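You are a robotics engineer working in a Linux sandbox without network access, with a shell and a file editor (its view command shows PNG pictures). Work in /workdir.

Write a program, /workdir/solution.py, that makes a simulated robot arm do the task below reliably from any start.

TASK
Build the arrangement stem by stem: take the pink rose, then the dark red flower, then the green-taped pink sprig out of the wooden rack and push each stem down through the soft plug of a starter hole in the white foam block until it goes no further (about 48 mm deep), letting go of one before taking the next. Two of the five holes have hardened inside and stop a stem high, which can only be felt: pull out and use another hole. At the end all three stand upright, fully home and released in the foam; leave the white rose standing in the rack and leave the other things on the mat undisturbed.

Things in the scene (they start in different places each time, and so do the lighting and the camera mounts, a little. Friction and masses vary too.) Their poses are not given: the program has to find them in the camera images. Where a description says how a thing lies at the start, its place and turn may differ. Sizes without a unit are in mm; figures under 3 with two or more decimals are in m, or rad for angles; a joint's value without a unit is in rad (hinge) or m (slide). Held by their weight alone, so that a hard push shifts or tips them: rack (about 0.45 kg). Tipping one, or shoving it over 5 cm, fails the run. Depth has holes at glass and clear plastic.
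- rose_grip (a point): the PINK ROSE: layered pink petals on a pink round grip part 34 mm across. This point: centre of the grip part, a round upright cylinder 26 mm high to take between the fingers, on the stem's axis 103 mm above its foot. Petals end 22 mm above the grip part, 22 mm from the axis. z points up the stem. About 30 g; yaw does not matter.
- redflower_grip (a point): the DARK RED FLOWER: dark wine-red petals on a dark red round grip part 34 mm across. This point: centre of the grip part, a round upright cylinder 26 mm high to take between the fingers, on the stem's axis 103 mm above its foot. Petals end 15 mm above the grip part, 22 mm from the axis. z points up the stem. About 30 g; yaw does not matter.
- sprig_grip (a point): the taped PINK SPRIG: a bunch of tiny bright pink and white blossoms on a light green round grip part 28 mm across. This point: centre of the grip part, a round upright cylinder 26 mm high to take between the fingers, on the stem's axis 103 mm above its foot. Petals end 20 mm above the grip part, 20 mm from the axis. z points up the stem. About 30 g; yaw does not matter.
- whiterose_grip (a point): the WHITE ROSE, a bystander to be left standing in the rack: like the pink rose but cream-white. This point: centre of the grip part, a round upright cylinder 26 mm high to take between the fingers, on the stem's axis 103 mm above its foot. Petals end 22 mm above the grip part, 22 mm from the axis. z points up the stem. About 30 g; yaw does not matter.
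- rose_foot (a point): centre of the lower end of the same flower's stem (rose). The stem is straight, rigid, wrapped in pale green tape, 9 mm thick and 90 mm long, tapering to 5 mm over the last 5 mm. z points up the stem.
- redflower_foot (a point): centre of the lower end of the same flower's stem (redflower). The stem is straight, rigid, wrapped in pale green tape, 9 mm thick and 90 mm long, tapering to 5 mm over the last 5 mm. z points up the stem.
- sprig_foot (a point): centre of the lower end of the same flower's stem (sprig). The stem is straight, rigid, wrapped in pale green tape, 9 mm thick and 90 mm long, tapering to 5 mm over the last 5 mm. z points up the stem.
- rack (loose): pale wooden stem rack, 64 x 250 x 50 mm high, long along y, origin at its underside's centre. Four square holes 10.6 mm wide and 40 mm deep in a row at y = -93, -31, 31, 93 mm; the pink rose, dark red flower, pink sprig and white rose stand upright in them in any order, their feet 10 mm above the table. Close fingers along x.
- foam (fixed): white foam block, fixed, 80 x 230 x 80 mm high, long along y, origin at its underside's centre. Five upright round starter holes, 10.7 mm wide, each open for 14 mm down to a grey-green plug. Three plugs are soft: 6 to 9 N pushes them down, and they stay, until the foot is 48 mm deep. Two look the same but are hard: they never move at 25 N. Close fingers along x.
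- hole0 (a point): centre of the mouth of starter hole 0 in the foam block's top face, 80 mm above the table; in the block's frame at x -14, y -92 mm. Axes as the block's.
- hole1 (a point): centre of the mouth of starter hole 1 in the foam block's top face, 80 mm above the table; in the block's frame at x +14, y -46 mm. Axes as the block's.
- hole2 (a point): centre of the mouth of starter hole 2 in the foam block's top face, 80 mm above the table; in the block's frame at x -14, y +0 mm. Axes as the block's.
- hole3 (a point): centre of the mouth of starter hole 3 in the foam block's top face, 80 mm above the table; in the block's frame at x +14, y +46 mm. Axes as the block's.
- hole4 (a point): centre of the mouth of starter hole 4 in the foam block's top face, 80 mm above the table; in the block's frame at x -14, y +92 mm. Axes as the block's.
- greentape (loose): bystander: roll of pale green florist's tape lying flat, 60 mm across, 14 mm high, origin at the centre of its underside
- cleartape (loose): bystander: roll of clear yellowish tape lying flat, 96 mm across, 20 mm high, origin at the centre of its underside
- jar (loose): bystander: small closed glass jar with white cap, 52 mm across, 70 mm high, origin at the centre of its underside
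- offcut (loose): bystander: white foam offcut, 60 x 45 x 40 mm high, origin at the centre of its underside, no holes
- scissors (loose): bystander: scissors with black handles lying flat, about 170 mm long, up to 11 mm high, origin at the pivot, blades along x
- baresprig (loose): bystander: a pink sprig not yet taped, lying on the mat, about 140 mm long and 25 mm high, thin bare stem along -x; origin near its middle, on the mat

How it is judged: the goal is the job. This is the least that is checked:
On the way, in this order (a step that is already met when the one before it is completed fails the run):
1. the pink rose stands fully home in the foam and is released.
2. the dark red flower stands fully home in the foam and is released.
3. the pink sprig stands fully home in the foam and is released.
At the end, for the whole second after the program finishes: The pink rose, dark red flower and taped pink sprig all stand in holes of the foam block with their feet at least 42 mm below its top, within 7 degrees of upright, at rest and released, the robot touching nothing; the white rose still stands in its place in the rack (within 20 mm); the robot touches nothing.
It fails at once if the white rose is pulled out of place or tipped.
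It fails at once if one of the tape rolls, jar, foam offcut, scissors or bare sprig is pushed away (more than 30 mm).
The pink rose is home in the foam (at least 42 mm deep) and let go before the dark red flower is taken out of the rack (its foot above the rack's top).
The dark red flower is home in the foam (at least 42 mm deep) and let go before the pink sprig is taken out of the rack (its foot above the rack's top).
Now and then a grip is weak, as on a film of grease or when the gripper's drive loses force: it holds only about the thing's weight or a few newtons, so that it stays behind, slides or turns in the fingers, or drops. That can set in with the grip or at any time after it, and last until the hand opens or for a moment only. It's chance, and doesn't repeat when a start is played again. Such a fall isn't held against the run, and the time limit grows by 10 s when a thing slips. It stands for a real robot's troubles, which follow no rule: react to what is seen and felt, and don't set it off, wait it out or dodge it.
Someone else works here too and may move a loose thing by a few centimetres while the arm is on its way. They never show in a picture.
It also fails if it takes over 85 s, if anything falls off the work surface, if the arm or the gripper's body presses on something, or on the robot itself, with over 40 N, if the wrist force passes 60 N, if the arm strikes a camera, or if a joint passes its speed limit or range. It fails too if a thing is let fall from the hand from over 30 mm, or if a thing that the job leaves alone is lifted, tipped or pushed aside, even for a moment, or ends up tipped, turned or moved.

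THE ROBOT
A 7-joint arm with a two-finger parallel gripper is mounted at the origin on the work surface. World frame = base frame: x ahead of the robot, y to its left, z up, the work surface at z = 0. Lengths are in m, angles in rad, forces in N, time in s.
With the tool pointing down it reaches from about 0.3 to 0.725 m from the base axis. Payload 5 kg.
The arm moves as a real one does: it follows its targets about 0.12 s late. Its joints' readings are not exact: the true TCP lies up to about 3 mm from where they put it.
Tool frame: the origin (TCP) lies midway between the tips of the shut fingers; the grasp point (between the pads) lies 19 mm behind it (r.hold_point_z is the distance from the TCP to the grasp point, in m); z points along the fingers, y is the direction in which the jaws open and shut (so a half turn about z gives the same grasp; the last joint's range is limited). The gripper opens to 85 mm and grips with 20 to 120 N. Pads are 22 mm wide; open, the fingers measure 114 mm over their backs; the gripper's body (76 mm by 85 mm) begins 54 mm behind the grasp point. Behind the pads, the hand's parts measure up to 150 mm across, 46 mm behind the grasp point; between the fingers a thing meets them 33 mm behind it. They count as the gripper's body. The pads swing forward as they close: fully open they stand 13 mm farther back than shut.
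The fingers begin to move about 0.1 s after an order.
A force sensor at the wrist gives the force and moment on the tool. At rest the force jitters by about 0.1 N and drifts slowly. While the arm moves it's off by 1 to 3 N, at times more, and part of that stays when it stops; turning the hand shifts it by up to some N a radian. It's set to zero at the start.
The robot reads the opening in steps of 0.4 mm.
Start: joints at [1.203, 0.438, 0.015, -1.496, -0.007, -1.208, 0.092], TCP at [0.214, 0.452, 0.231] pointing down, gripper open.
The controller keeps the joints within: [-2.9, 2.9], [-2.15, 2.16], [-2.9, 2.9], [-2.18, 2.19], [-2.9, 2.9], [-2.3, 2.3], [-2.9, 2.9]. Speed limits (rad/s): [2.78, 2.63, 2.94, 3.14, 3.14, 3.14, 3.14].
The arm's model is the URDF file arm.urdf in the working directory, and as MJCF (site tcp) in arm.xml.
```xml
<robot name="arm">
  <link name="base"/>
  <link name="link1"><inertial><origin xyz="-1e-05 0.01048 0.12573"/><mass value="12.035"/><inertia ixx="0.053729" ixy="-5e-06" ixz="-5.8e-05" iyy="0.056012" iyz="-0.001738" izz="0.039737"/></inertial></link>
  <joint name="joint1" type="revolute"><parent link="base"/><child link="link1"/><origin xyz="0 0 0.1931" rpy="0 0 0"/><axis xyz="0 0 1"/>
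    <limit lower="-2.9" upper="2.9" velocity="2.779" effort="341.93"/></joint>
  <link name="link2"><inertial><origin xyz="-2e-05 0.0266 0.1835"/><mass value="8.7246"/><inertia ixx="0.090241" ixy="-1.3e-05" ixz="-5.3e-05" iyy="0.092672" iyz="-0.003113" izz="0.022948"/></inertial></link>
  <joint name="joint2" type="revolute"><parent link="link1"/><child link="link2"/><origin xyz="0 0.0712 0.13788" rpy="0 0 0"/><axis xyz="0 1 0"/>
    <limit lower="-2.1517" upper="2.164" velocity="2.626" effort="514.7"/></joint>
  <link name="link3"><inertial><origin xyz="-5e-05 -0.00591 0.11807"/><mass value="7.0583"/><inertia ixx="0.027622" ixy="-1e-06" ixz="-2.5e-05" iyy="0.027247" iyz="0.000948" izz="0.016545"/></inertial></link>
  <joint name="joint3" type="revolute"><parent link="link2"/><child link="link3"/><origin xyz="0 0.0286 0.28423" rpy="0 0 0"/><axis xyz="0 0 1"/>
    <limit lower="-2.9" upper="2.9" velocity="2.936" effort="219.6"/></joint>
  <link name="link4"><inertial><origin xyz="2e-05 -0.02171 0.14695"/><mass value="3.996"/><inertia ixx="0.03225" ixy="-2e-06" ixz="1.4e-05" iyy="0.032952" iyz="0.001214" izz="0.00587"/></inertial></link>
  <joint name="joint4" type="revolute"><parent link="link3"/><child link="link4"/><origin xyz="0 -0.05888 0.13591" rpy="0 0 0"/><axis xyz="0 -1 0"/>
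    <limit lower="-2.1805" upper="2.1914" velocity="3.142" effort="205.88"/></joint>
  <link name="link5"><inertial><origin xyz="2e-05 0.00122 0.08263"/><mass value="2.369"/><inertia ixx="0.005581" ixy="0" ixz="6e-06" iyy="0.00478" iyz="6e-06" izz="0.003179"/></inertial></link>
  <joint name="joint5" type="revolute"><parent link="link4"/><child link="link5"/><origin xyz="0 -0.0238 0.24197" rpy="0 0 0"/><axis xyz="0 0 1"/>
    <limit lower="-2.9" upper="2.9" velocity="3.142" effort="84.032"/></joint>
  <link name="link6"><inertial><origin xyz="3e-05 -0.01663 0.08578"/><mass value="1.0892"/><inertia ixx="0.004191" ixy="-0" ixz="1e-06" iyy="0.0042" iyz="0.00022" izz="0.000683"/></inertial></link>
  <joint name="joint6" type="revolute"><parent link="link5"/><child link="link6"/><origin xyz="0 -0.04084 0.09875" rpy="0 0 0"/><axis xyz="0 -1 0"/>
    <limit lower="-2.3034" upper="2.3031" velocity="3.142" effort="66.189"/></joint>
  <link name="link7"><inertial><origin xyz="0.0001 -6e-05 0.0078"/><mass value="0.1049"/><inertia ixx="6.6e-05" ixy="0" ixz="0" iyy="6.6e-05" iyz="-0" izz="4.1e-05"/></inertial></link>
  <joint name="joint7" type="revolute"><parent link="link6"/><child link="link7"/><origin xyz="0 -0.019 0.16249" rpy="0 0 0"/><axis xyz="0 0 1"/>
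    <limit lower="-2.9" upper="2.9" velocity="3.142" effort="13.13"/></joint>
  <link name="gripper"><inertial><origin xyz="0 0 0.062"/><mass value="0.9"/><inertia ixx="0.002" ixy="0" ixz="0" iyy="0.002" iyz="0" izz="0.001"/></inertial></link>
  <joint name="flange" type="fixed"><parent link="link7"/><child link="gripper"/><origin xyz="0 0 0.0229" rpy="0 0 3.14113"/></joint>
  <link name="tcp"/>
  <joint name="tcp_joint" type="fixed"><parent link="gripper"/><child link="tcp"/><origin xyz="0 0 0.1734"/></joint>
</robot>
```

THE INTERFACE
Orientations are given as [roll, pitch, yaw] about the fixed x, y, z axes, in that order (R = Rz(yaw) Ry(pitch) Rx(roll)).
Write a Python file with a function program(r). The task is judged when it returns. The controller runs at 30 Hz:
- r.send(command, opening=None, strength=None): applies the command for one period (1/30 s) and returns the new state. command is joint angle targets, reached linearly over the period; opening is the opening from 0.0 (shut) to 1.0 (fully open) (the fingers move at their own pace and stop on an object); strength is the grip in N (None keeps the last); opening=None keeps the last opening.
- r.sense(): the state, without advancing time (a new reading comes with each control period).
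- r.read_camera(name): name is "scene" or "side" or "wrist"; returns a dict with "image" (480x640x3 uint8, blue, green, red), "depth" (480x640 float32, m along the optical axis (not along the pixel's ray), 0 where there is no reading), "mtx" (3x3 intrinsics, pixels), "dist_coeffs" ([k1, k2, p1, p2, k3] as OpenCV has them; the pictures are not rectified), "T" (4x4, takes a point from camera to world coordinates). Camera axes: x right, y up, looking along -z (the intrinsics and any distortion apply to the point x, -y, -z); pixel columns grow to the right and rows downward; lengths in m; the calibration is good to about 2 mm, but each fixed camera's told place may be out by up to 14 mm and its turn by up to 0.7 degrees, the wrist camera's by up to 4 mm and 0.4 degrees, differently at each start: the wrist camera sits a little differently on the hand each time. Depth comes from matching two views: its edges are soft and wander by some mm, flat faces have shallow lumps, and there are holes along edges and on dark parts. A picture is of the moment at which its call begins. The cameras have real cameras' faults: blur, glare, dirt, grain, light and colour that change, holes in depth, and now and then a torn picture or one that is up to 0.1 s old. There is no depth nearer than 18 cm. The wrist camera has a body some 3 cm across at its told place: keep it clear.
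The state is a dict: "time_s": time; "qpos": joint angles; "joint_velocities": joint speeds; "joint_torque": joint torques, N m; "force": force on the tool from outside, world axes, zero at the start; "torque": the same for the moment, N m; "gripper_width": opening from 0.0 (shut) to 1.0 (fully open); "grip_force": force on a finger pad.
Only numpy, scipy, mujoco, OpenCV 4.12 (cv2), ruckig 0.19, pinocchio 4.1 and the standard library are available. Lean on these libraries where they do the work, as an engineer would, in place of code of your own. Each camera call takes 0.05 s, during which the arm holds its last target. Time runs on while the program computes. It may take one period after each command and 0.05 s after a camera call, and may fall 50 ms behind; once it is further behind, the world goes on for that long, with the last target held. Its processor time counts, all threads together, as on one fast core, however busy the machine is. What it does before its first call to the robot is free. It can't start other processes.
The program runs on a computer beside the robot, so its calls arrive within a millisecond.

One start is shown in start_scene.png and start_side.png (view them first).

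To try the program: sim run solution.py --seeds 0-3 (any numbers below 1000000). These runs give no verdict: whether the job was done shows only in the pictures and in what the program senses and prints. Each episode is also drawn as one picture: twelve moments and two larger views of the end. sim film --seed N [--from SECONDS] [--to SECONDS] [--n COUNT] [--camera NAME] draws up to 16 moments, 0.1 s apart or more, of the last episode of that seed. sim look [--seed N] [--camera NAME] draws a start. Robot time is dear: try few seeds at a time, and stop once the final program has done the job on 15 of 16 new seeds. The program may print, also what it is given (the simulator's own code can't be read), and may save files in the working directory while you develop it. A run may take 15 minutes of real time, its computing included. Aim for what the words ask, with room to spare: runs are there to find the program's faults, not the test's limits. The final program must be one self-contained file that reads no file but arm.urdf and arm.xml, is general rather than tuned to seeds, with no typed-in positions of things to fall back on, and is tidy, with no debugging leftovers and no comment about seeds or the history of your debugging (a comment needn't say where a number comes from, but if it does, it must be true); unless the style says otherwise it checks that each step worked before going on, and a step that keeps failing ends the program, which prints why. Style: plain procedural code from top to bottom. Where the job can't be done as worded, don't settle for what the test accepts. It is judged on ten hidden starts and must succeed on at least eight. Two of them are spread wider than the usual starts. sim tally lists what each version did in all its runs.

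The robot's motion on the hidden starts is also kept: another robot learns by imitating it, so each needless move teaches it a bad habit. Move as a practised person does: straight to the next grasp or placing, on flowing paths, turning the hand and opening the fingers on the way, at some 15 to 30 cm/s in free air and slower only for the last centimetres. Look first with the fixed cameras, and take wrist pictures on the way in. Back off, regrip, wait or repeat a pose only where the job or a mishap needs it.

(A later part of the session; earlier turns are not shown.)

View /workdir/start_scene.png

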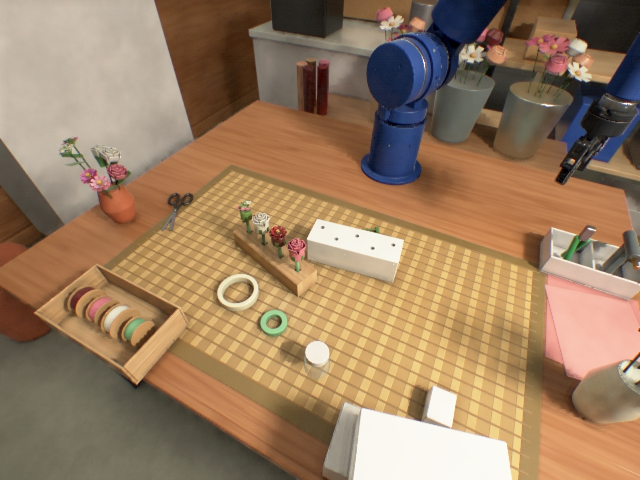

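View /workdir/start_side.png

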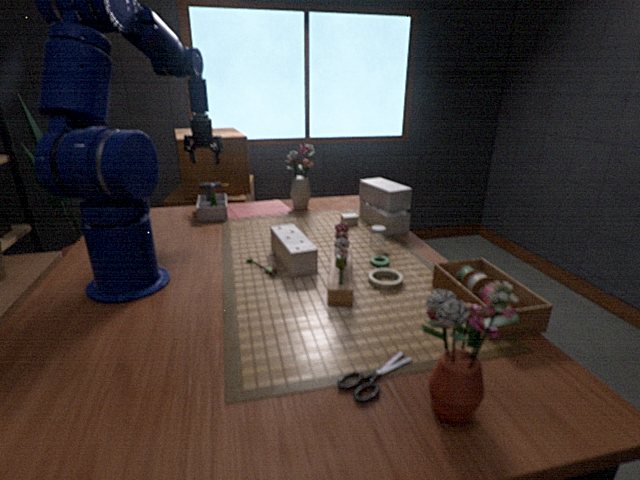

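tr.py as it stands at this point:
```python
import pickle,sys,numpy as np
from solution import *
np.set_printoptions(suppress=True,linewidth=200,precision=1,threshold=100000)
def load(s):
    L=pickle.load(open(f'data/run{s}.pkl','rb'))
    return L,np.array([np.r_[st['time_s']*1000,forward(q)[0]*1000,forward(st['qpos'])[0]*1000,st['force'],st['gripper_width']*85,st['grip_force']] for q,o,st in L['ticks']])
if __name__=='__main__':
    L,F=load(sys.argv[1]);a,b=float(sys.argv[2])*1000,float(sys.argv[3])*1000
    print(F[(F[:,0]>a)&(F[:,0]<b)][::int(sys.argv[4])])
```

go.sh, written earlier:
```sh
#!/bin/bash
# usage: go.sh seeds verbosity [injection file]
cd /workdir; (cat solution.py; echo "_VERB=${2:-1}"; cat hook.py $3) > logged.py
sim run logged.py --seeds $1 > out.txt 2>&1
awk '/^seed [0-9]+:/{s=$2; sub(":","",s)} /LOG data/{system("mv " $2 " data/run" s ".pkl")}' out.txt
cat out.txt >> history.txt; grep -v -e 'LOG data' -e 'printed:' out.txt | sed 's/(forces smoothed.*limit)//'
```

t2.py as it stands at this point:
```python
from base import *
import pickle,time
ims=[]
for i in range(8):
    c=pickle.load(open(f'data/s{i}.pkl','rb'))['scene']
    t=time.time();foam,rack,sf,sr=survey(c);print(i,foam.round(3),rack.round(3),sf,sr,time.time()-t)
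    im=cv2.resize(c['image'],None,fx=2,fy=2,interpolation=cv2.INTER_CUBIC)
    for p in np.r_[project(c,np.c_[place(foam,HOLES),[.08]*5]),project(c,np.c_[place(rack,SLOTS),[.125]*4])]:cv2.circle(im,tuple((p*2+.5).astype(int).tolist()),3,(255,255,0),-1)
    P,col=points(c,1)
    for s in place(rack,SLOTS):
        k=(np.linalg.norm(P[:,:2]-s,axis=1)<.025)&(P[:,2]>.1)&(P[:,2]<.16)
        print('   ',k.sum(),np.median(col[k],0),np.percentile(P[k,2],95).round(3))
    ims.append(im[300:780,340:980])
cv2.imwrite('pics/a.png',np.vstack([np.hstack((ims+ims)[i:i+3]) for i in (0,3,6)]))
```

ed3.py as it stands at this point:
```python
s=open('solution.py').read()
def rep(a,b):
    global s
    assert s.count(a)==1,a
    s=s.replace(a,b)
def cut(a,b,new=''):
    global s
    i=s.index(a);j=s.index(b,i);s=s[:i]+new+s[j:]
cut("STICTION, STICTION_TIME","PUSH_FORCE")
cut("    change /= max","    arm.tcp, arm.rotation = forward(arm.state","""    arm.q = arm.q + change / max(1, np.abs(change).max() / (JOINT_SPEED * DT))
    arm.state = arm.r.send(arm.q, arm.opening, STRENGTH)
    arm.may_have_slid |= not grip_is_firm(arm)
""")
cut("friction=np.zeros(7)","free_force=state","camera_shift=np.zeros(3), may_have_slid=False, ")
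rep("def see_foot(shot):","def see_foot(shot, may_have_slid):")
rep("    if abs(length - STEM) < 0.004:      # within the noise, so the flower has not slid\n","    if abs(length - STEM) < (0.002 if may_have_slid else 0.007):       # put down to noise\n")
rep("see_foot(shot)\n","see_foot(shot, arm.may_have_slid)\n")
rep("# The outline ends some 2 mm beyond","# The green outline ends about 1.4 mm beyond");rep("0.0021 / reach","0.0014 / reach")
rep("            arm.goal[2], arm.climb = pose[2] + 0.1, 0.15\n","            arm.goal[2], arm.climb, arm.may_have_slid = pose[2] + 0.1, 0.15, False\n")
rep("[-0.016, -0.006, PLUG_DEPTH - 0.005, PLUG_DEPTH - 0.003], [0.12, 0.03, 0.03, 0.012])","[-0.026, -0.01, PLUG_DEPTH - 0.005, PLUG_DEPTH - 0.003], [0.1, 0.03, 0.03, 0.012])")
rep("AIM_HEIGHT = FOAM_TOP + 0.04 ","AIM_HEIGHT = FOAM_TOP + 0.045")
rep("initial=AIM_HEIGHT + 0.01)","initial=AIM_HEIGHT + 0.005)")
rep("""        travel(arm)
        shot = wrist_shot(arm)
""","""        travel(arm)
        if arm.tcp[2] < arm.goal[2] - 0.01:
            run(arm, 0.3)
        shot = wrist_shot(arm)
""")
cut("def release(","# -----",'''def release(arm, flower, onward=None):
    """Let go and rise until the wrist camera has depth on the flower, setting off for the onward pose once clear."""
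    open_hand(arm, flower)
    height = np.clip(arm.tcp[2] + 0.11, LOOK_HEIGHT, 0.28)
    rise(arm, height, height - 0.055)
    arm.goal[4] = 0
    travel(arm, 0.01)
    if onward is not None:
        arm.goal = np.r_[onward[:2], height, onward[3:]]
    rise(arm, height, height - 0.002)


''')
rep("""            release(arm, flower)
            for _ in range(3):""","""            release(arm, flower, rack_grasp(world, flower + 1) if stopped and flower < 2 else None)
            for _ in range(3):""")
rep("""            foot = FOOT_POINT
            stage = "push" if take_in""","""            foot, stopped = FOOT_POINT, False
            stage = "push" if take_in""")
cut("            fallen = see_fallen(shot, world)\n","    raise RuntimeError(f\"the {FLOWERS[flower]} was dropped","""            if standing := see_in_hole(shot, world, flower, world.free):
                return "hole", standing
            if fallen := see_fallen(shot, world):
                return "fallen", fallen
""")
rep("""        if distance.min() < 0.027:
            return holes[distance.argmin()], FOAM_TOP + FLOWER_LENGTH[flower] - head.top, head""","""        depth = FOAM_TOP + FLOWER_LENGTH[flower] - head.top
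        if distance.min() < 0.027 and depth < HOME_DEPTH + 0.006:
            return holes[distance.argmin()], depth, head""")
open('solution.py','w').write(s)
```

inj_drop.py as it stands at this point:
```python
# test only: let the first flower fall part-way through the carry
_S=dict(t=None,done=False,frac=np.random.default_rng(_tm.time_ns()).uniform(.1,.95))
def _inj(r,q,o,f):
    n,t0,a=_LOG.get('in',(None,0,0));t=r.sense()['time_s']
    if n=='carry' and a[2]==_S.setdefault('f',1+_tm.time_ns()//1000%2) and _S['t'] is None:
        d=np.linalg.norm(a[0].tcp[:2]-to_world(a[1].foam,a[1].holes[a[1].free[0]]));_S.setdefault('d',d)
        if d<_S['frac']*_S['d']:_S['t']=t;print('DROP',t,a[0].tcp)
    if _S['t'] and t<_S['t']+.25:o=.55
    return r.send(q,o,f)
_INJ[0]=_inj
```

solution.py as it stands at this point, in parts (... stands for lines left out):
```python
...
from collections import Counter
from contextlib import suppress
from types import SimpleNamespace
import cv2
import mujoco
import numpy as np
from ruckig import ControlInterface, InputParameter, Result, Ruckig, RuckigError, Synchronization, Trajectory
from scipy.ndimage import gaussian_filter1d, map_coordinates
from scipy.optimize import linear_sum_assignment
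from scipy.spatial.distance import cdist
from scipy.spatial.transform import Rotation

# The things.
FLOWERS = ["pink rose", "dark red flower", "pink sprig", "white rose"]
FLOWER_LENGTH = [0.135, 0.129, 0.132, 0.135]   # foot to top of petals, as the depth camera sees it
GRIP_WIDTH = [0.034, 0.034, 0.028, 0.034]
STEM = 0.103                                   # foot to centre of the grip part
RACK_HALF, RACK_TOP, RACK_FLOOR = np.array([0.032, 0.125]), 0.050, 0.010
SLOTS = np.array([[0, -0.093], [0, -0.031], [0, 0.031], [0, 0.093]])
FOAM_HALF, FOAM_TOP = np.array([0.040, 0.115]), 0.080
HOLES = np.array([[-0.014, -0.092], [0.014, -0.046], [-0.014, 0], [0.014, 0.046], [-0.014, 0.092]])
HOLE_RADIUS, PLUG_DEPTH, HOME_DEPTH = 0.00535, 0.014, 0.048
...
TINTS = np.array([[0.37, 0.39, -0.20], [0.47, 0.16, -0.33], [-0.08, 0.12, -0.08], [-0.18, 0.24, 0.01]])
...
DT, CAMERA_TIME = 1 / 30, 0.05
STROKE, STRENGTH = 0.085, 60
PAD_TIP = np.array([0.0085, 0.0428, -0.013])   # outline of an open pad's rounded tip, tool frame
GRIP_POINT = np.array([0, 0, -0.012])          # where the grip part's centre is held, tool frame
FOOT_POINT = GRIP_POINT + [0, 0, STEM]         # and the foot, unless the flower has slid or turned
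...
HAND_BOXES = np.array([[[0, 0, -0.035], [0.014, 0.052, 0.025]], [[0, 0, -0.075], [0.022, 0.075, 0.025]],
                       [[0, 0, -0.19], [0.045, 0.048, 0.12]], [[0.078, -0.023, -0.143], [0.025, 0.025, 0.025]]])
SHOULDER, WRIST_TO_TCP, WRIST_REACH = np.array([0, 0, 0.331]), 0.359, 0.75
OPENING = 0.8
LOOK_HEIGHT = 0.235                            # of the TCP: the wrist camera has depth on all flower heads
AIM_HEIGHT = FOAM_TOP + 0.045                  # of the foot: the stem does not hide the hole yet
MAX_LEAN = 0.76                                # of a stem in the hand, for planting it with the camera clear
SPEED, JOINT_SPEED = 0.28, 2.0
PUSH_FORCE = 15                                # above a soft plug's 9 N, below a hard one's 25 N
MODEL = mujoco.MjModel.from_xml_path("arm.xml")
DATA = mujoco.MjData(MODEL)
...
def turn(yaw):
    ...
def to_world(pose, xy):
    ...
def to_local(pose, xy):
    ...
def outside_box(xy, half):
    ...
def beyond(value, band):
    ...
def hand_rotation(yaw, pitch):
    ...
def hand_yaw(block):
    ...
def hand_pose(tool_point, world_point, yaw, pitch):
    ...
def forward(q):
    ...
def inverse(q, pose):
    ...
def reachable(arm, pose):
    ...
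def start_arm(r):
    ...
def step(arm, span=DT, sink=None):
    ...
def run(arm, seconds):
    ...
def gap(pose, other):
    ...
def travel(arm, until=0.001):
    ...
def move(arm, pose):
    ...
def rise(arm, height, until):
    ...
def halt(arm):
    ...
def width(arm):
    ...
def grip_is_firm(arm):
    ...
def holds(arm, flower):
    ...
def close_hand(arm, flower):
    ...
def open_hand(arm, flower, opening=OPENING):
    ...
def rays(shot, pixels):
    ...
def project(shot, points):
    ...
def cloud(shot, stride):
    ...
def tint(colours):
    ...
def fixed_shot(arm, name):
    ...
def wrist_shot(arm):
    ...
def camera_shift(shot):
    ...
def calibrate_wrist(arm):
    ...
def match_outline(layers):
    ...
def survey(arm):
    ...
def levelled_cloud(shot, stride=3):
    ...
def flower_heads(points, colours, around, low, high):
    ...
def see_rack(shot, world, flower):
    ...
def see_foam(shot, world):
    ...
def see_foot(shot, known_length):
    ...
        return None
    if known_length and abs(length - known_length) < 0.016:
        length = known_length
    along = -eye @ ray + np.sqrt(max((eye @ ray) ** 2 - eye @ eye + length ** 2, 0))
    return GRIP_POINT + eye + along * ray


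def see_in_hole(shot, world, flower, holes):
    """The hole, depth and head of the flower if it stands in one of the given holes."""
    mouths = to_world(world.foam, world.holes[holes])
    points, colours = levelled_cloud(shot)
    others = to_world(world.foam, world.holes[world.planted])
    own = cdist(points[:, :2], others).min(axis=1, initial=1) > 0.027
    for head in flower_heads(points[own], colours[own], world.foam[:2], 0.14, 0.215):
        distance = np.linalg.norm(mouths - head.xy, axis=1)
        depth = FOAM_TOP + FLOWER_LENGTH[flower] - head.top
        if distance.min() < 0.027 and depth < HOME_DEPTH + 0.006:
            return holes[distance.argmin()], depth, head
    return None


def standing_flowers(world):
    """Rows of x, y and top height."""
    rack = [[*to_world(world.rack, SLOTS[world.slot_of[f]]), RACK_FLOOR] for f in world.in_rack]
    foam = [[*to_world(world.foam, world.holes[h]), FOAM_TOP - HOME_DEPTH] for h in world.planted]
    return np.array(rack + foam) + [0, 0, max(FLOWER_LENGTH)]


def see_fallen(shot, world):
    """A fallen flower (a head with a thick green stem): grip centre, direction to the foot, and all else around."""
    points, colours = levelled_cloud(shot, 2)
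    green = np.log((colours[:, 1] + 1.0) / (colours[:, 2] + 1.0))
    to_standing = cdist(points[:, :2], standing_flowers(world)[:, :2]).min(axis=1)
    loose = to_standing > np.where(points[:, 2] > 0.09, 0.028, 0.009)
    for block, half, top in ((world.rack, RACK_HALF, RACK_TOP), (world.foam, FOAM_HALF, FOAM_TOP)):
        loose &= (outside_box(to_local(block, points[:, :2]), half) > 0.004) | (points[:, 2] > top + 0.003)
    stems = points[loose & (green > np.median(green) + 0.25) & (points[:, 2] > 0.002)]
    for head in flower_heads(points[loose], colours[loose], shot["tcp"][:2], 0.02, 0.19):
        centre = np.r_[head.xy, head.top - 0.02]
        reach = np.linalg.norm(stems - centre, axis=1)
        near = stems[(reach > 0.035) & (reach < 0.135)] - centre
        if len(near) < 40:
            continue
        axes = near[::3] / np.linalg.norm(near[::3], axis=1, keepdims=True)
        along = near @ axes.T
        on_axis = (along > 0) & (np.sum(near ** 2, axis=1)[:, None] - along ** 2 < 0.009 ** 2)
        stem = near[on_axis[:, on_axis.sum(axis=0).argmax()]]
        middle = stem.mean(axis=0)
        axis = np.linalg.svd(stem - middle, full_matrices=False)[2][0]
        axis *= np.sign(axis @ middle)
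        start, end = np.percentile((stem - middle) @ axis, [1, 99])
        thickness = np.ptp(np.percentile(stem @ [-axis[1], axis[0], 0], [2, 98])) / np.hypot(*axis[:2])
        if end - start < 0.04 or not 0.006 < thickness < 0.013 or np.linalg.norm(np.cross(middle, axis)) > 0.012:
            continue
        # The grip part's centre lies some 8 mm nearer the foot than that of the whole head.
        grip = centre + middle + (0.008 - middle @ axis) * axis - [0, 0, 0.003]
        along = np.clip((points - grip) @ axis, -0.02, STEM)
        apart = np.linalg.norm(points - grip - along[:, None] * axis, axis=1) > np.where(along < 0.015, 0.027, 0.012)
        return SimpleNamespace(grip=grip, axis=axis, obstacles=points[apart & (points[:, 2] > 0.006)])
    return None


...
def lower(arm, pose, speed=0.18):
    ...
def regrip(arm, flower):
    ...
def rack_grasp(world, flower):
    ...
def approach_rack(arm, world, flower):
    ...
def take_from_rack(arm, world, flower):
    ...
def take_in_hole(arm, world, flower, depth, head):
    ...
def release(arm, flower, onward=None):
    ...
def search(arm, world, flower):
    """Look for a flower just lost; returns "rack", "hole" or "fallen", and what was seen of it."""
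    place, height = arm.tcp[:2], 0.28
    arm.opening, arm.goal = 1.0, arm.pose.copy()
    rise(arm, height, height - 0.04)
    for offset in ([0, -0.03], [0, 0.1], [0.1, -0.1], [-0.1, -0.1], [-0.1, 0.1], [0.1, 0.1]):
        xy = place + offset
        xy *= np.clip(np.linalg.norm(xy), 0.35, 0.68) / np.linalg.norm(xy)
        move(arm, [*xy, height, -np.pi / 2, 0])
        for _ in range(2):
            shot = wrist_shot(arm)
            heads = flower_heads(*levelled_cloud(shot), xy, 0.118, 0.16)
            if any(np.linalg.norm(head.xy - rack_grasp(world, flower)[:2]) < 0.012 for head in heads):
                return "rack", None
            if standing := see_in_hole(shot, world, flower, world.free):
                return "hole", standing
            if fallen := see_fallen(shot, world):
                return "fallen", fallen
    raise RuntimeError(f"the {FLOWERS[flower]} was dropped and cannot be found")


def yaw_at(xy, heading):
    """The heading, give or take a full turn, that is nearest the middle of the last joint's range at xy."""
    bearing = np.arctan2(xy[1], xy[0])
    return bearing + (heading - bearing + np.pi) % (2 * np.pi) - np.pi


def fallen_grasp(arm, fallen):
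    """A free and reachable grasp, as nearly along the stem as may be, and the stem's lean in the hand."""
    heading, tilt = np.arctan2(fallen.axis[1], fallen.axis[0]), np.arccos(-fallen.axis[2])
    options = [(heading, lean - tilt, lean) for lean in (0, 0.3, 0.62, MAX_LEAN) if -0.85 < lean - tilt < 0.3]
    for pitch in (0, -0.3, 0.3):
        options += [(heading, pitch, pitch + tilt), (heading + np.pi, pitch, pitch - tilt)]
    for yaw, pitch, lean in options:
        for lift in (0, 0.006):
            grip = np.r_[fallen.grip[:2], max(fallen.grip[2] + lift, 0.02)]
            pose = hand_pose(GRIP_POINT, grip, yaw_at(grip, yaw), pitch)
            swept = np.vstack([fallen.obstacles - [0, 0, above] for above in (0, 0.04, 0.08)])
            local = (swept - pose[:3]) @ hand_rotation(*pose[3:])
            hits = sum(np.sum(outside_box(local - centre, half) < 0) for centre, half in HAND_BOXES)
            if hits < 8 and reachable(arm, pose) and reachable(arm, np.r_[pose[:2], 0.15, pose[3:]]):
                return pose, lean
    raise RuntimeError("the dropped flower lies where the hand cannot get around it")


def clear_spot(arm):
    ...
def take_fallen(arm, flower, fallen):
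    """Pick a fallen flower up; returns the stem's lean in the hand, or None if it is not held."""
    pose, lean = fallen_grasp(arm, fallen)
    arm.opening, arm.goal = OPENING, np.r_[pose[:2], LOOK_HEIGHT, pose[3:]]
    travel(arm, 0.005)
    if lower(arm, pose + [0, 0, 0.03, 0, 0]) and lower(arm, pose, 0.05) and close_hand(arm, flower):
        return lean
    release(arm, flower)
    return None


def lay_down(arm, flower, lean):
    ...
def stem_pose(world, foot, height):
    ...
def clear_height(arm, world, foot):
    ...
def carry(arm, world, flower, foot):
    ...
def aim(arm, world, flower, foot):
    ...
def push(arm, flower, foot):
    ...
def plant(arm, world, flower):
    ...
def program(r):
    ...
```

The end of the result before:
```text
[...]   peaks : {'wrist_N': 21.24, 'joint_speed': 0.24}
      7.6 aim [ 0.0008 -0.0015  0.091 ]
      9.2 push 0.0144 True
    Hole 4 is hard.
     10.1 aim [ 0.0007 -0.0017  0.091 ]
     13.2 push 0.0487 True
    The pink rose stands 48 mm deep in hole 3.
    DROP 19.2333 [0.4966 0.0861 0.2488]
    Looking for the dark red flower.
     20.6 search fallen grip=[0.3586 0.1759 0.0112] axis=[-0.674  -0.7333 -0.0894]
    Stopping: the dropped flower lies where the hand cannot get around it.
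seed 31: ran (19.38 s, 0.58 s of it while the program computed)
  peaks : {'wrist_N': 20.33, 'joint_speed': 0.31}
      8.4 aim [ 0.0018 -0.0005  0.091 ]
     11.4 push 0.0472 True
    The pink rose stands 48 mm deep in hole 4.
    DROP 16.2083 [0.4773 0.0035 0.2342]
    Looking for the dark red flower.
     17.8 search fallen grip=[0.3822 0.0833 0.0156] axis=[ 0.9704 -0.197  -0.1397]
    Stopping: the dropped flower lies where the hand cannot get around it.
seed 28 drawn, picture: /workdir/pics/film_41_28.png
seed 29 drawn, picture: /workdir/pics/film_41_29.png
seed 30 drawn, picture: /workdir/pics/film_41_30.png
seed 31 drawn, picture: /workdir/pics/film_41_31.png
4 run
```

```bash
cd /workdir; python - <<'E'
from tr import *
ims=[]
for s in(30,31):
    L,F=load(s)
    for n,_,_,a,o in L['calls']:
        if n=='see_fallen':sh,w=a;f=o
    ims.append(sh['image']);print(w.foam*1000,w.rack*1000)
    q=L['ticks'][-1][0];arm=SimpleNamespace(q=q,pose=np.r_[forward(q)[0],-np.pi/2,0])
    g={};exec(open('solution.py').read().replace("            if hits < 8","            print(pose*100,[int(np.sum(outside_box(local - c, h) < 0)) for c,h in HAND_BOXES],reachable(arm,pose))\n            if hits < 8"),g)
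    try:g['fallen_grasp'](arm,f)
    except RuntimeError:pass
cv2.imwrite('pics/a.png',np.hstack(ims))
A={0:[],1:[],2:[]}
for s in list(range(18,32)):
    for n,_,_,a,o in load(s)[0]['calls']:
        if n=='see_in_hole':
            if o is None:print('none',s);continue
            p,_=levelled_cloud(a[0]);k=(outside_box(to_local(a[1].foam,p[:,:2]),FOAM_HALF)<0)&(abs(p[:,2]-.08)<.01)
            A[a[2]].append([o[1]*1000,(o[1]+np.median(p[k,2])-.08)*1000])
for k in A:print(np.mean(A[k],0),np.std(A[k],0),np.min(A[k],0))
E
```

View /workdir/pics/a.png

```text
[489.2 202.2  71.3] [ 526.6 -140.1  279.3]
[  35.3   17.     1.1 -231.4  -72.1] [0, 27, 394, 15] False
[  35.3   17.     1.1 -231.4  -72.1] [0, 27, 394, 15] False
[  35.9   17.6    0.8 -231.4    0. ] [0, 2, 45, 0] True
[  35.9   17.6    0.8 -231.4    0. ] [0, 2, 45, 0] True
[35.9 17.6  0.8 82.7  0. ] [0, 2, 45, 0] True
[35.9 17.6  0.8 82.7  0. ] [0, 2, 45, 0] True
[  35.6   17.3    0.9 -231.4  -30. ] [0, 4, 42, 0] False
[  35.6   17.3    0.9 -231.4  -30. ] [0, 4, 42, 0] False
[ 36.1  17.9   0.9  82.7 -30. ] [0, 2, 7, 4] False
[ 36.1  17.9   0.9  82.7 -30. ] [0, 2, 7, 4] False
[  36.1   17.9    0.9 -231.4   30. ] [0, 2, 7, 0] False
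[  36.1   17.9    0.9 -231.4   30. ] [0, 2, 7, 0] False
[35.6 17.3  0.9 82.7 30. ] [0, 4, 42, 0] True
[35.6 17.3  0.9 82.7 30. ] [0, 4, 42, 0] True
[539.1 101.4 -10.9] [ 477.6 -144.7  488.7]
[ 39.1   8.2   1.2 -20.  -81.1] [1, 3, 4, 0] False
[ 39.1   8.2   1.3 -20.  -81.1] [1, 2, 4, 0] False
[ 39.    8.2   1.1 -20.  -67.1] [1, 3, 4, 0] False
[ 39.    8.2   1.2 -20.  -67.1] [1, 3, 4, 0] False
[ 38.2   8.3   0.8 -20.    0. ] [0, 2, 9, 0] True
[ 38.2   8.3   1.  -20.    0. ] [0, 2, 9, 0] True
[ 38.2   8.3   0.8 294.1   0. ] [0, 2, 9, 0] True
[ 38.2   8.3   1.  294.1   0. ] [0, 2, 9, 0] True
[ 38.6   8.3   0.9 -20.  -30. ] [1, 2, 6, 0] False
[ 38.6   8.3   1.  -20.  -30. ] [1, 2, 6, 0] False
[ 37.9   8.4   0.9 294.1 -30. ] [0, 1, 22, 0] True
[ 37.9   8.4   1.  294.1 -30. ] [0, 1, 22, 0] True
[ 37.9   8.4   0.9 -20.   30. ] [0, 1, 22, 0] True
[ 37.9   8.4   1.  -20.   30. ] [0, 1, 22, 0] True
[ 38.6   8.3   0.9 294.1  30. ] [1, 2, 6, 0] False
[ 38.6   8.3   1.  294.1  30. ] [1, 2, 6, 0] False
none 30
none 31
[48.3 47.2] [0.6 0.4] [47.1 46.5]
[48.4 47.3] [0.5 0.3] [47.1 46.7]
[47.5 46.4] [0.4 0.3] [46.5 45.9]
```

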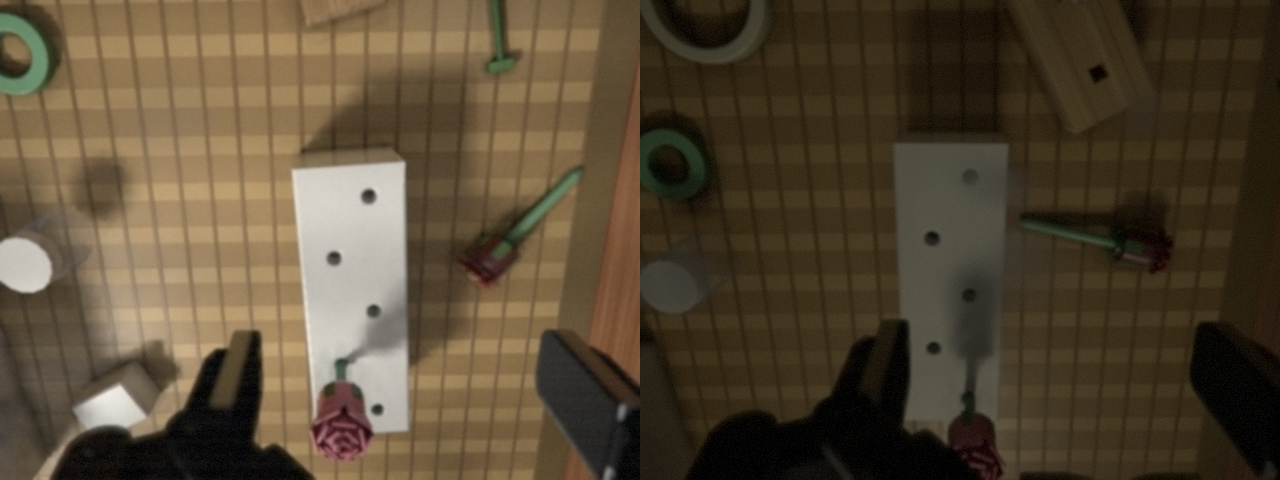

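```bash
cd /workdir; cat > ed7.py <<'E'
exec(open('ed3.py').read().split('cut("STICTION')[0])
rep("""    points, colours = levelled_cloud(shot, 2)
""","""    # The fingers are too near to have depth, and their outline gives points in mid-air.
    fingers = cv2.dilate(cv2.erode(np.uint8(shot["depth"] == 0), np.ones((15, 15))), np.ones((35, 35)))
    points, colours = levelled_cloud({**shot, "depth": shot["depth"] * (fingers == 0)}, 2)
""")
rep("0.129, 0.132,","0.129, 0.133,")
open('solution.py','w').write(s)
E
python ed7.py; sed -i "s/uniform(.1,.95)/uniform(.55,.98)/; s/1+_tm.time_ns()\/\/1000%2/2/" inj_drop.py; ./go.sh 29-32 1 inj_drop.py | grep -v -e survey
```

```text
seed 29: ran (30.56 s, 0.53 s of it while the program computed)
  peaks : {'wrist_N': 22.65, 'joint_speed': 0.3}
    Weak grip on the pink rose in the rack: gripping again.
      8.6 aim [0.0017 0.0042 0.0909]
     11.6 push 0.0474 True
    The pink rose stands 48 mm deep in hole 4.
     18.9 aim [0.0017 0.0001 0.091 ]
     22.0 push 0.0489 True
    The dark red flower stands 48 mm deep in hole 3.
    DROP 27.3083 [ 0.56   -0.0523  0.2655]
    Looking for the pink sprig.
     29.0 search fallen grip=[0.4605 0.0673 0.0106] axis=[ 0.8944 -0.4395 -0.0832]
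    Stopping: the dropped flower lies where the hand cannot get around it.
seed 30: ran (58.98 s, 0.53 s of it while the program computed)
  peaks : {'wrist_N': 25.75, 'joint_speed': 0.62}
      7.6 aim [ 0.0012 -0.0014  0.091 ]
      9.3 push 0.0144 True
    Hole 4 is hard.
     10.2 aim [ 0.0007 -0.0015  0.091 ]
     13.2 push 0.0485 True
    The pink rose stands 48 mm deep in hole 3.
     19.9 aim [ 0.0005 -0.0007  0.091 ]
     23.0 push 0.0492 True
    The dark red flower stands 48 mm deep in hole 2.
    DROP 28.0667 [ 0.5134 -0.0132  0.2316]
    Looking for the pink sprig.
     29.7 search fallen grip=[0.4394 0.0037 0.0104] axis=[ 0.9808  0.1777 -0.0807]
     29.8 fallen_grasp [0.4394 0.0037 0.008  0.1793 0.    ] 1.4900
     33.7 take_fallen 1.4900
     34.9 clear_spot [ 0.311  -0.2515] -2.2508
    Looking for the pink sprig.
     42.1 search fallen grip=[ 0.309  -0.2529  0.0117] axis=[-0.5809 -0.8089 -0.0914]
     42.1 fallen_grasp [ 0.3044 -0.2594  0.011  -2.1936 -0.7192] 0.7600
     45.6 take_fallen 0.7600
     49.8 aim [ 0.0458 -0.0001  0.0807]
     51.6 push 0.0032 True
    The stem caught 3 mm deep: aiming again.
     52.4 aim [ 0.0466 -0.001   0.0768]
     56.0 push 0.0466 True
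    The pink sprig stands 48 mm deep in hole 1.
    All three flowers are home.
seed 31: ran (33.97 s, 0.5 s of it while the program computed)
  peaks : {'wrist_N': 22.01, 'joint_speed': 0.47}
      8.3 aim [ 0.0013 -0.0002  0.091 ]
     11.4 push 0.0473 True
    The pink rose stands 48 mm deep in hole 4.
     16.8 aim [-0.0009 -0.0023  0.0909]
     18.5 push 0.0148 True
    Hole 3 is hard.
     19.5 aim [-0.0011 -0.0024  0.0909]
     21.2 push 0.0148 True
    Hole 2 is hard.
     22.2 aim [-0.0011 -0.0018  0.0909]
     25.4 push 0.0488 True
    The dark red flower stands 48 mm deep in hole 1.
    DROP 29.7083 [ 0.4726 -0.0935  0.2308]
    Looking for the pink sprig.
     32.4 search fallen grip=[0.4339 0.0064 0.0092] axis=[ 0.5445 -0.8365 -0.0614]
    Stopping: the dropped flower lies where the hand cannot get around it.
seed 32: ran (65.01 s, 0.62 s of it while the program computed)
  peaks : {'wrist_N': 21.73, 'joint_speed': 0.55}
      8.8 aim [0.001  0.0001 0.091 ]
     10.5 push 0.0148 True
    Hole 4 is hard.
     11.6 aim [0.0007 0.0002 0.091 ]
     13.4 push 0.0148 True
    Hole 3 is hard.
     14.2 aim [ 0.0006 -0.0001  0.091 ]
     17.3 push 0.0489 True
    The pink rose stands 48 mm deep in hole 2.
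     24.9 aim [-0.0001  0.0001  0.091 ]
     28.1 push 0.0493 True
    The dark red flower stands 48 mm deep in hole 1.
    DROP 33.2583 [ 0.5416 -0.1177  0.2355]
    Looking for the pink sprig.
     34.8 search fallen grip=[ 0.6524 -0.1013  0.0109] axis=[-0.9235  0.3731 -0.0897]
     34.9 fallen_grasp [ 0.6524 -0.1013  0.008   2.7577  0.    ] 1.4810
     40.6 take_fallen 1.4810
     41.7 clear_spot [0.3607 0.1195] -1.2508
    Looking for the pink sprig.
     49.7 search fallen grip=[0.3605 0.1192 0.0106] axis=[ 0.3422 -0.9361 -0.0809]
     49.8 fallen_grasp [ 0.3632  0.1117  0.0111 -1.2203 -0.7299] 0.7600
     53.3 take_fallen 0.7600
     57.7 aim [0.0606 0.0006 0.0662]
     61.8 push 0.0457 True
    The pink sprig stands 49 mm deep in hole 0.
    All three flowers are home.
seed 29 drawn, picture: /workdir/pics/film_45_29.png
seed 30 drawn, picture: /workdir/pics/film_45_30.png
seed 31 drawn, picture: /workdir/pics/film_45_31.png
seed 32 drawn, picture: /workdir/pics/film_45_32.png
4 run
```

```bash
cd /workdir; python - <<'E'
from tr import *
ims=[]
for s in(29,31,30,32):
    L,F=load(s)
    sh,f=[(a[0],o) for n,_,_,a,o in L['calls'] if n=='see_fallen' and o][0]
    im=sh['image'].copy();cv2.circle(im,project(sh,f.grip)[0].astype(int).tolist(),3,(255,0,0),-1);ims.append(im)
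    if s in(30,32):continue
    q=L['ticks'][-1][0];arm=SimpleNamespace(q=q,pose=np.r_[forward(q)[0],-np.pi/2,0])
    g={};exec(open('solution.py').read().replace("            if hits < 8","            lift or print(pose*100,[int(np.sum(outside_box(local - c, h) < 0)) for c,h in HAND_BOXES],reachable(arm,pose))\n            if hits < 8"),g)
    try:g['fallen_grasp'](arm,f)
    except RuntimeError:pass
cv2.imwrite('pics/a.png',np.vstack([np.hstack(ims[:2]),np.hstack(ims[2:])]))
E
```

View /workdir/pics/a.png

```text
[ 46.8   6.4   1.1 -45.7 -72.7] [0, 0, 0, 0] False
[ 46.    6.7   0.8 -45.7   0. ] [0, 196, 0, 0] True
[ 46.    6.7   0.8 268.5   0. ] [0, 196, 0, 0] True
[ 46.4   6.6   0.9 -45.7 -30. ] [0, 61, 0, 0] False
[ 45.7   6.9   0.9 268.5 -30. ] [0, 321, 0, 0] True
[ 45.7   6.9   0.9 -45.7  30. ] [0, 321, 0, 0] True
[ 46.4   6.6   0.9 268.5  30. ] [0, 61, 0, 0] False
[ 43.8  -0.    1.1 -99.4 -74.9] [0, 0, 0, 0] False
[ 43.4   0.6   0.8 -99.4   0. ] [0, 58, 0, 0] True
[ 43.4   0.6   0.8 214.8   0. ] [0, 58, 0, 0] True
[ 43.6   0.3   0.9 -99.4 -30. ] [0, 2, 0, 0] False
[ 43.2   0.9   0.9 214.8 -30. ] [39, 269, 16, 0] True
[ 43.2   0.9   0.9 -99.4  30. ] [39, 269, 16, 0] True
[ 43.6   0.3   0.9 214.8  30. ] [0, 2, 0, 0] False
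```

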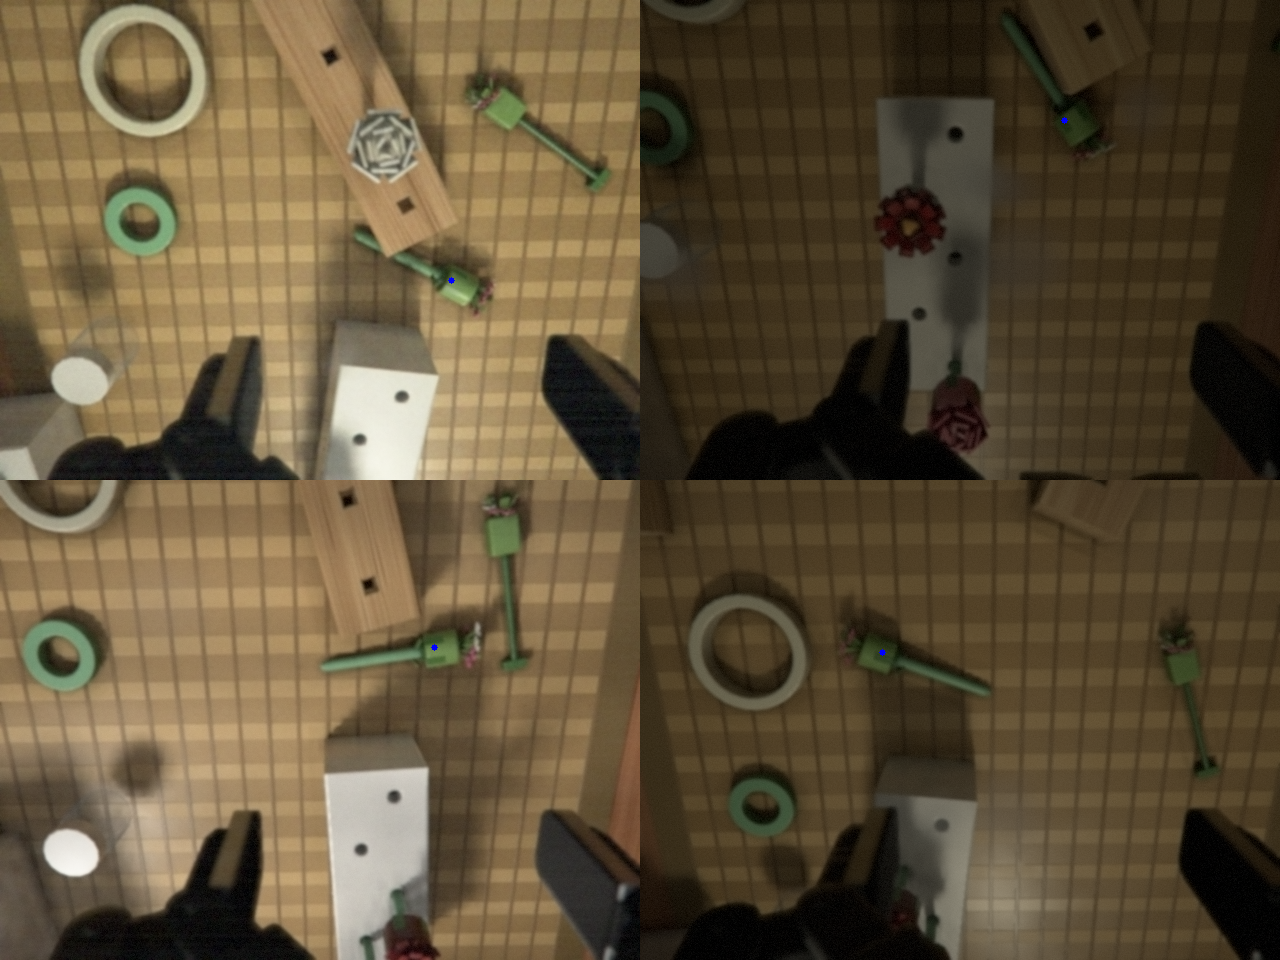

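```bash
cd /workdir; awk 'length>120{print "LONG",FNR}' solution.py; wc -l solution.py; sed -n 1,62p solution.py; sed -n '/^def push/,$p' solution.py; for n in $(grep -oP '^def \K\w+' solution.py); do [ $(grep -cw $n solution.py) -lt 2 ] && echo unused $n; done; md5sum solution.py; sim run solution.py --seeds 100-107 | tee final1.txt | grep -v printed: | sed 's/(forces smoothed.*limit)//'
```

```text
930 solution.py
"""Move three flowers from the wooden rack into the soft holes of the foam block.

The scene camera finds the rack, the foam and the order of the flowers. The wrist
camera corrects each approach on the way in. The wrist force tells a soft plug from
a hard one.

A hand pose is [x, y, z, yaw, pitch] of the TCP, pitch being a turn about the jaw
axis. The pose of the rack or the foam is [x, y, yaw]. Units are m, rad, N and s.
"""
from collections import Counter
from contextlib import suppress
from types import SimpleNamespace

import cv2
import mujoco
import numpy as np
from ruckig import ControlInterface, InputParameter, Result, Ruckig, RuckigError, Synchronization, Trajectory
from scipy.ndimage import gaussian_filter1d, map_coordinates
from scipy.optimize import linear_sum_assignment
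from scipy.spatial.distance import cdist
from scipy.spatial.transform import Rotation

# The things.
FLOWERS = ["pink rose", "dark red flower", "pink sprig", "white rose"]
FLOWER_LENGTH = [0.135, 0.129, 0.133, 0.135]   # foot to top of petals, as the depth camera sees it
GRIP_WIDTH = [0.034, 0.034, 0.028, 0.034]
STEM = 0.103                                   # foot to centre of the grip part
RACK_HALF, RACK_TOP, RACK_FLOOR = np.array([0.032, 0.125]), 0.050, 0.010
SLOTS = np.array([[0, -0.093], [0, -0.031], [0, 0.031], [0, 0.093]])
FOAM_HALF, FOAM_TOP = np.array([0.040, 0.115]), 0.080
HOLES = np.array([[-0.014, -0.092], [0.014, -0.046], [-0.014, 0], [0.014, 0.046], [-0.014, 0.092]])
HOLE_RADIUS, PLUG_DEPTH, HOME_DEPTH = 0.00535, 0.014, 0.048
# Each flower's tint (see tint()) relative to the rack's wood.
TINTS = np.array([[0.37, 0.39, -0.20], [0.47, 0.16, -0.33], [-0.08, 0.12, -0.08], [-0.18, 0.24, 0.01]])

# The hand.
DT, CAMERA_TIME = 1 / 30, 0.05
STROKE, STRENGTH = 0.085, 60
PAD_TIP = np.array([0.0085, 0.0428, -0.013])   # outline of an open pad's rounded tip, tool frame
GRIP_POINT = np.array([0, 0, -0.012])          # where the grip part's centre is held, tool frame
FOOT_POINT = GRIP_POINT + [0, 0, STEM]         # and the foot, unless the flower has slid or turned
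# Fingers, knuckles, body and camera with some room around them: centre and half size, tool frame.
HAND_BOXES = np.array([[[0, 0, -0.035], [0.014, 0.052, 0.025]], [[0, 0, -0.075], [0.022, 0.075, 0.025]],
                       [[0, 0, -0.19], [0.045, 0.048, 0.12]], [[0.078, -0.023, -0.143], [0.025, 0.025, 0.025]]])
SHOULDER, WRIST_TO_TCP, WRIST_REACH = np.array([0, 0, 0.331]), 0.359, 0.75
OPENING = 0.8
LOOK_HEIGHT = 0.235                            # of the TCP: the wrist camera has depth on all flower heads
AIM_HEIGHT = FOAM_TOP + 0.045                  # of the foot: the stem does not hide the hole yet
MAX_LEAN = 0.76                                # of a stem in the hand, for planting it with the camera clear
SPEED, JOINT_SPEED = 0.28, 2.0
PUSH_FORCE = 15                                # above a soft plug's 9 N, below a hard one's 25 N

MODEL = mujoco.MjModel.from_xml_path("arm.xml")
DATA = mujoco.MjData(MODEL)
cv2.setNumThreads(1)


# ---------------------------------------------------------------- geometry

def turn(yaw):
    return np.array([[np.cos(yaw), -np.sin(yaw)], [np.sin(yaw), np.cos(yaw)]])

def push(arm, flower, foot):
    """Push the stem down until it goes no further; returns the foot's depth and whether a stop was felt."""
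    contact = PLUG_DEPTH        # the last depth at which nothing resisted
    for tick in range(round(9 / DT)):
        level = FOAM_TOP - (arm.rotation @ foot)[2]
        depth, ordered = level - arm.tcp[2], level - arm.pose[2]
        if depth < -0.012:
            arm.free_force = arm.free_force + (arm.state["force"] - arm.free_force) / (tick + 1)
        force = arm.state["force"] - arm.free_force
        stopped = force[2] > PUSH_FORCE
        if stopped or depth > HOME_DEPTH + 0.012 or not holds(arm, flower):
            break
        if depth > PLUG_DEPTH and not grip_is_firm(arm):
            halt(arm)
            if not regrip(arm, flower):
                break
        if depth > 0:
            arm.goal[:2] += 5e-5 * beyond(force[:2], 2)
        if force[2] < 2.5:
            contact = depth
        # Go slowly wherever the foot may meet something hard, and faster only while a plug is felt to give.
        if arm.stem_length is None:
            speed = np.interp(ordered, [-0.03, -0.015], [0.08, 0.018])
        elif depth > max(contact, PLUG_DEPTH) + 0.002:
            speed = np.interp(ordered - min(contact - PLUG_DEPTH, 0) - HOME_DEPTH, [-0.008, -0.004], [0.04, 0.012])
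        else:
            speed = np.interp(ordered - PLUG_DEPTH, [-0.04, -0.024, -0.005, -0.003], [0.1, 0.03, 0.03, 0.012])
        step(arm, sink=speed)
    halt(arm)
    return depth, stopped


def plant(arm, world, flower):
    """Take one flower from the rack and see it home. Each stage's outcome picks the next stage."""
    stage, tries = "take", Counter()
    while True:
        tries[stage] += 1
        if tries[stage] > 7:
            raise RuntimeError(f"the stage '{stage}' keeps failing for the {FLOWERS[flower]}")
        if stage == "take":
            foot = FOOT_POINT
            stage = "carry" if take_from_rack(arm, world, flower) else "take"
        elif stage == "carry":
            foot = aim(arm, world, flower, foot) if carry(arm, world, flower, foot) else None
            stage = "search" if foot is None else "push"
        elif stage == "push":
            depth, stopped = push(arm, flower, foot)
            stage = "carry" if stopped and depth < HOME_DEPTH - 0.012 else "release"
            if stage == "carry" and PLUG_DEPTH / 2 < depth < 2 * PLUG_DEPTH:
                print(f"Hole {world.free[0]} is hard.")
                world.free.append(world.free.pop(0))
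            elif stage == "carry":
                print(f"The stem caught {1000 * depth:.0f} mm deep: aiming again.")
                if depth < PLUG_DEPTH / 2 and arm.stem_length is None:
                    arm.stem_length = np.linalg.norm(foot - GRIP_POINT) - depth     # the foot is on the foam's top
        elif stage == "release":
            release(arm, flower, rack_grasp(world, flower + 1) if stopped and flower < 2 else None)
            for _ in range(3):
                if seen := see_in_hole(wrist_shot(arm), world, flower, world.free[:1]):
                    break
            stage = "check" if seen else "search"
        elif stage == "check":
            hole, depth, head = seen
            world.free.remove(hole)
            print(f"The {FLOWERS[flower]} stands {1000 * depth:.0f} mm deep in hole {hole}.")
            if depth > HOME_DEPTH - 0.004:
                world.planted.append(hole)
                return
            world.free.insert(0, hole)
            foot, stopped = FOOT_POINT, False
            stage = "push" if take_in_hole(arm, world, flower, depth, head) else "release"
        elif stage == "search":
            print(f"Looking for the {FLOWERS[flower]}.")
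            where, seen = search(arm, world, flower)
            if where == "rack":
                world.in_rack.append(flower)
            stage = {"rack": "take", "hole": "check", "fallen": "pick up"}[where]
        elif stage == "pick up":
            lean, stage = take_fallen(arm, flower, seen), "search"
            if lean is not None and 0 <= lean <= MAX_LEAN:
                foot, stage = GRIP_POINT + STEM * np.array([np.sin(lean), 0, np.cos(lean)]), "carry"
            elif lean is not None:
                lay_down(arm, flower, lean)


def program(r):
    arm = start_arm(r)
    try:
        world = survey(arm)
        calibrate_wrist(arm)
        for flower in range(3):
            plant(arm, world, flower)
        run(arm, 0.2)
        print("All three flowers are home.")
    except RuntimeError as reason:
        print(f"Stopping: {reason}.")
unused program
6330fa701c14f5c598aa12aa969f31ed  solution.py
seed 100: ran (34.33 s, 0.42 s of it while the program computed)
  peaks : {'wrist_N': 20.1, 'joint_speed': 0.38}
    The pink rose stands 48 mm deep in hole 4.
    The dark red flower stands 48 mm deep in hole 3.
    Hole 2 is hard.
    The pink sprig stands 48 mm deep in hole 1.
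    All three flowers are home.
seed 101: ran (38.61 s, 0.42 s of it while the program computed)
  peaks : {'wrist_N': 22.12, 'joint_speed': 0.42}
    The pink rose stands 49 mm deep in hole 4.
    Hole 3 is hard.
    Hole 2 is hard.
    The dark red flower stands 49 mm deep in hole 1.
    The pink sprig stands 50 mm deep in hole 0.
    All three flowers are home.
seed 102: ran (42.83 s, 0.5 s of it while the program computed)
  peaks : {'wrist_N': 31.81, 'joint_speed': 0.35}
    The pink rose stands 49 mm deep in hole 4.
    Hole 3 is hard.
    The dark red flower stands 49 mm deep in hole 2.
    Weak grip on the pink sprig in the rack: gripping again.
    Hole 1 is hard.
    The pink sprig stands 49 mm deep in hole 0.
    All three flowers are home.
seed 103: ran (36.43 s, 0.45 s of it while the program computed)
  peaks : {'wrist_N': 22.76, 'joint_speed': 0.37}
    Hole 4 is hard.
    Hole 3 is hard.
    The pink rose stands 48 mm deep in hole 2.
    The dark red flower stands 48 mm deep in hole 1.
    The pink sprig stands 48 mm deep in hole 0.
    All three flowers are home.
seed 104: ran (39.33 s, 0.42 s of it while the program computed)
  peaks : {'wrist_N': 31.96, 'joint_speed': 0.35}
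    Hole 4 is hard.
    The pink rose stands 49 mm deep in hole 3.
    The dark red flower stands 49 mm deep in hole 2.
    Weak grip on the pink sprig: gripping again.
    Hole 1 is hard.
    The pink sprig stands 49 mm deep in hole 0.
    All three flowers are home.
seed 105: ran (42.04 s, 0.42 s of it while the program computed)
  peaks : {'wrist_N': 28.06, 'joint_speed': 0.28}
    The pink rose stands 48 mm deep in hole 4.
    Hole 3 is hard.
    Hole 2 is hard.
    The dark red flower stands 47 mm deep in hole 1.
    Weak grip on the pink sprig in the rack: gripping again.
    The pink sprig stands 48 mm deep in hole 0.
    All three flowers are home.
seed 106: ran (45.69 s, 0.39 s of it while the program computed)
  peaks : {'wrist_N': 22.15, 'joint_speed': 0.34}
    The pink rose stands 50 mm deep in hole 4.
    Hole 3 is hard.
    Hole 2 is hard.
    The dark red flower stands 49 mm deep in hole 1.
    Weak grip on the pink sprig in the rack: gripping again.
    The pink sprig stands 50 mm deep in hole 0.
    All three flowers are home.
seed 107: ran (38.64 s, 0.42 s of it while the program computed)
  peaks : {'wrist_N': 21.04, 'joint_speed': 0.23}
    The pink rose stands 47 mm deep in hole 4.
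    The dark red flower stands 48 mm deep in hole 3.
    Hole 2 is hard.
    Hole 1 is hard.
    The pink sprig stands 48 mm deep in hole 0.
    All three flowers are home.
seed 100 drawn, picture: /workdir/pics/film_53_100.png
seed 101 drawn, picture: /workdir/pics/film_53_101.png
seed 102 drawn, picture: /workdir/pics/film_53_102.png
seed 103 drawn, picture: /workdir/pics/film_53_103.png
seed 104 drawn, picture: /workdir/pics/film_53_104.png
seed 105 drawn, picture: /workdir/pics/film_53_105.png
seed 106 drawn, picture: /workdir/pics/film_53_106.png
seed 107 drawn, picture: /workdir/pics/film_53_107.png
8 run
```

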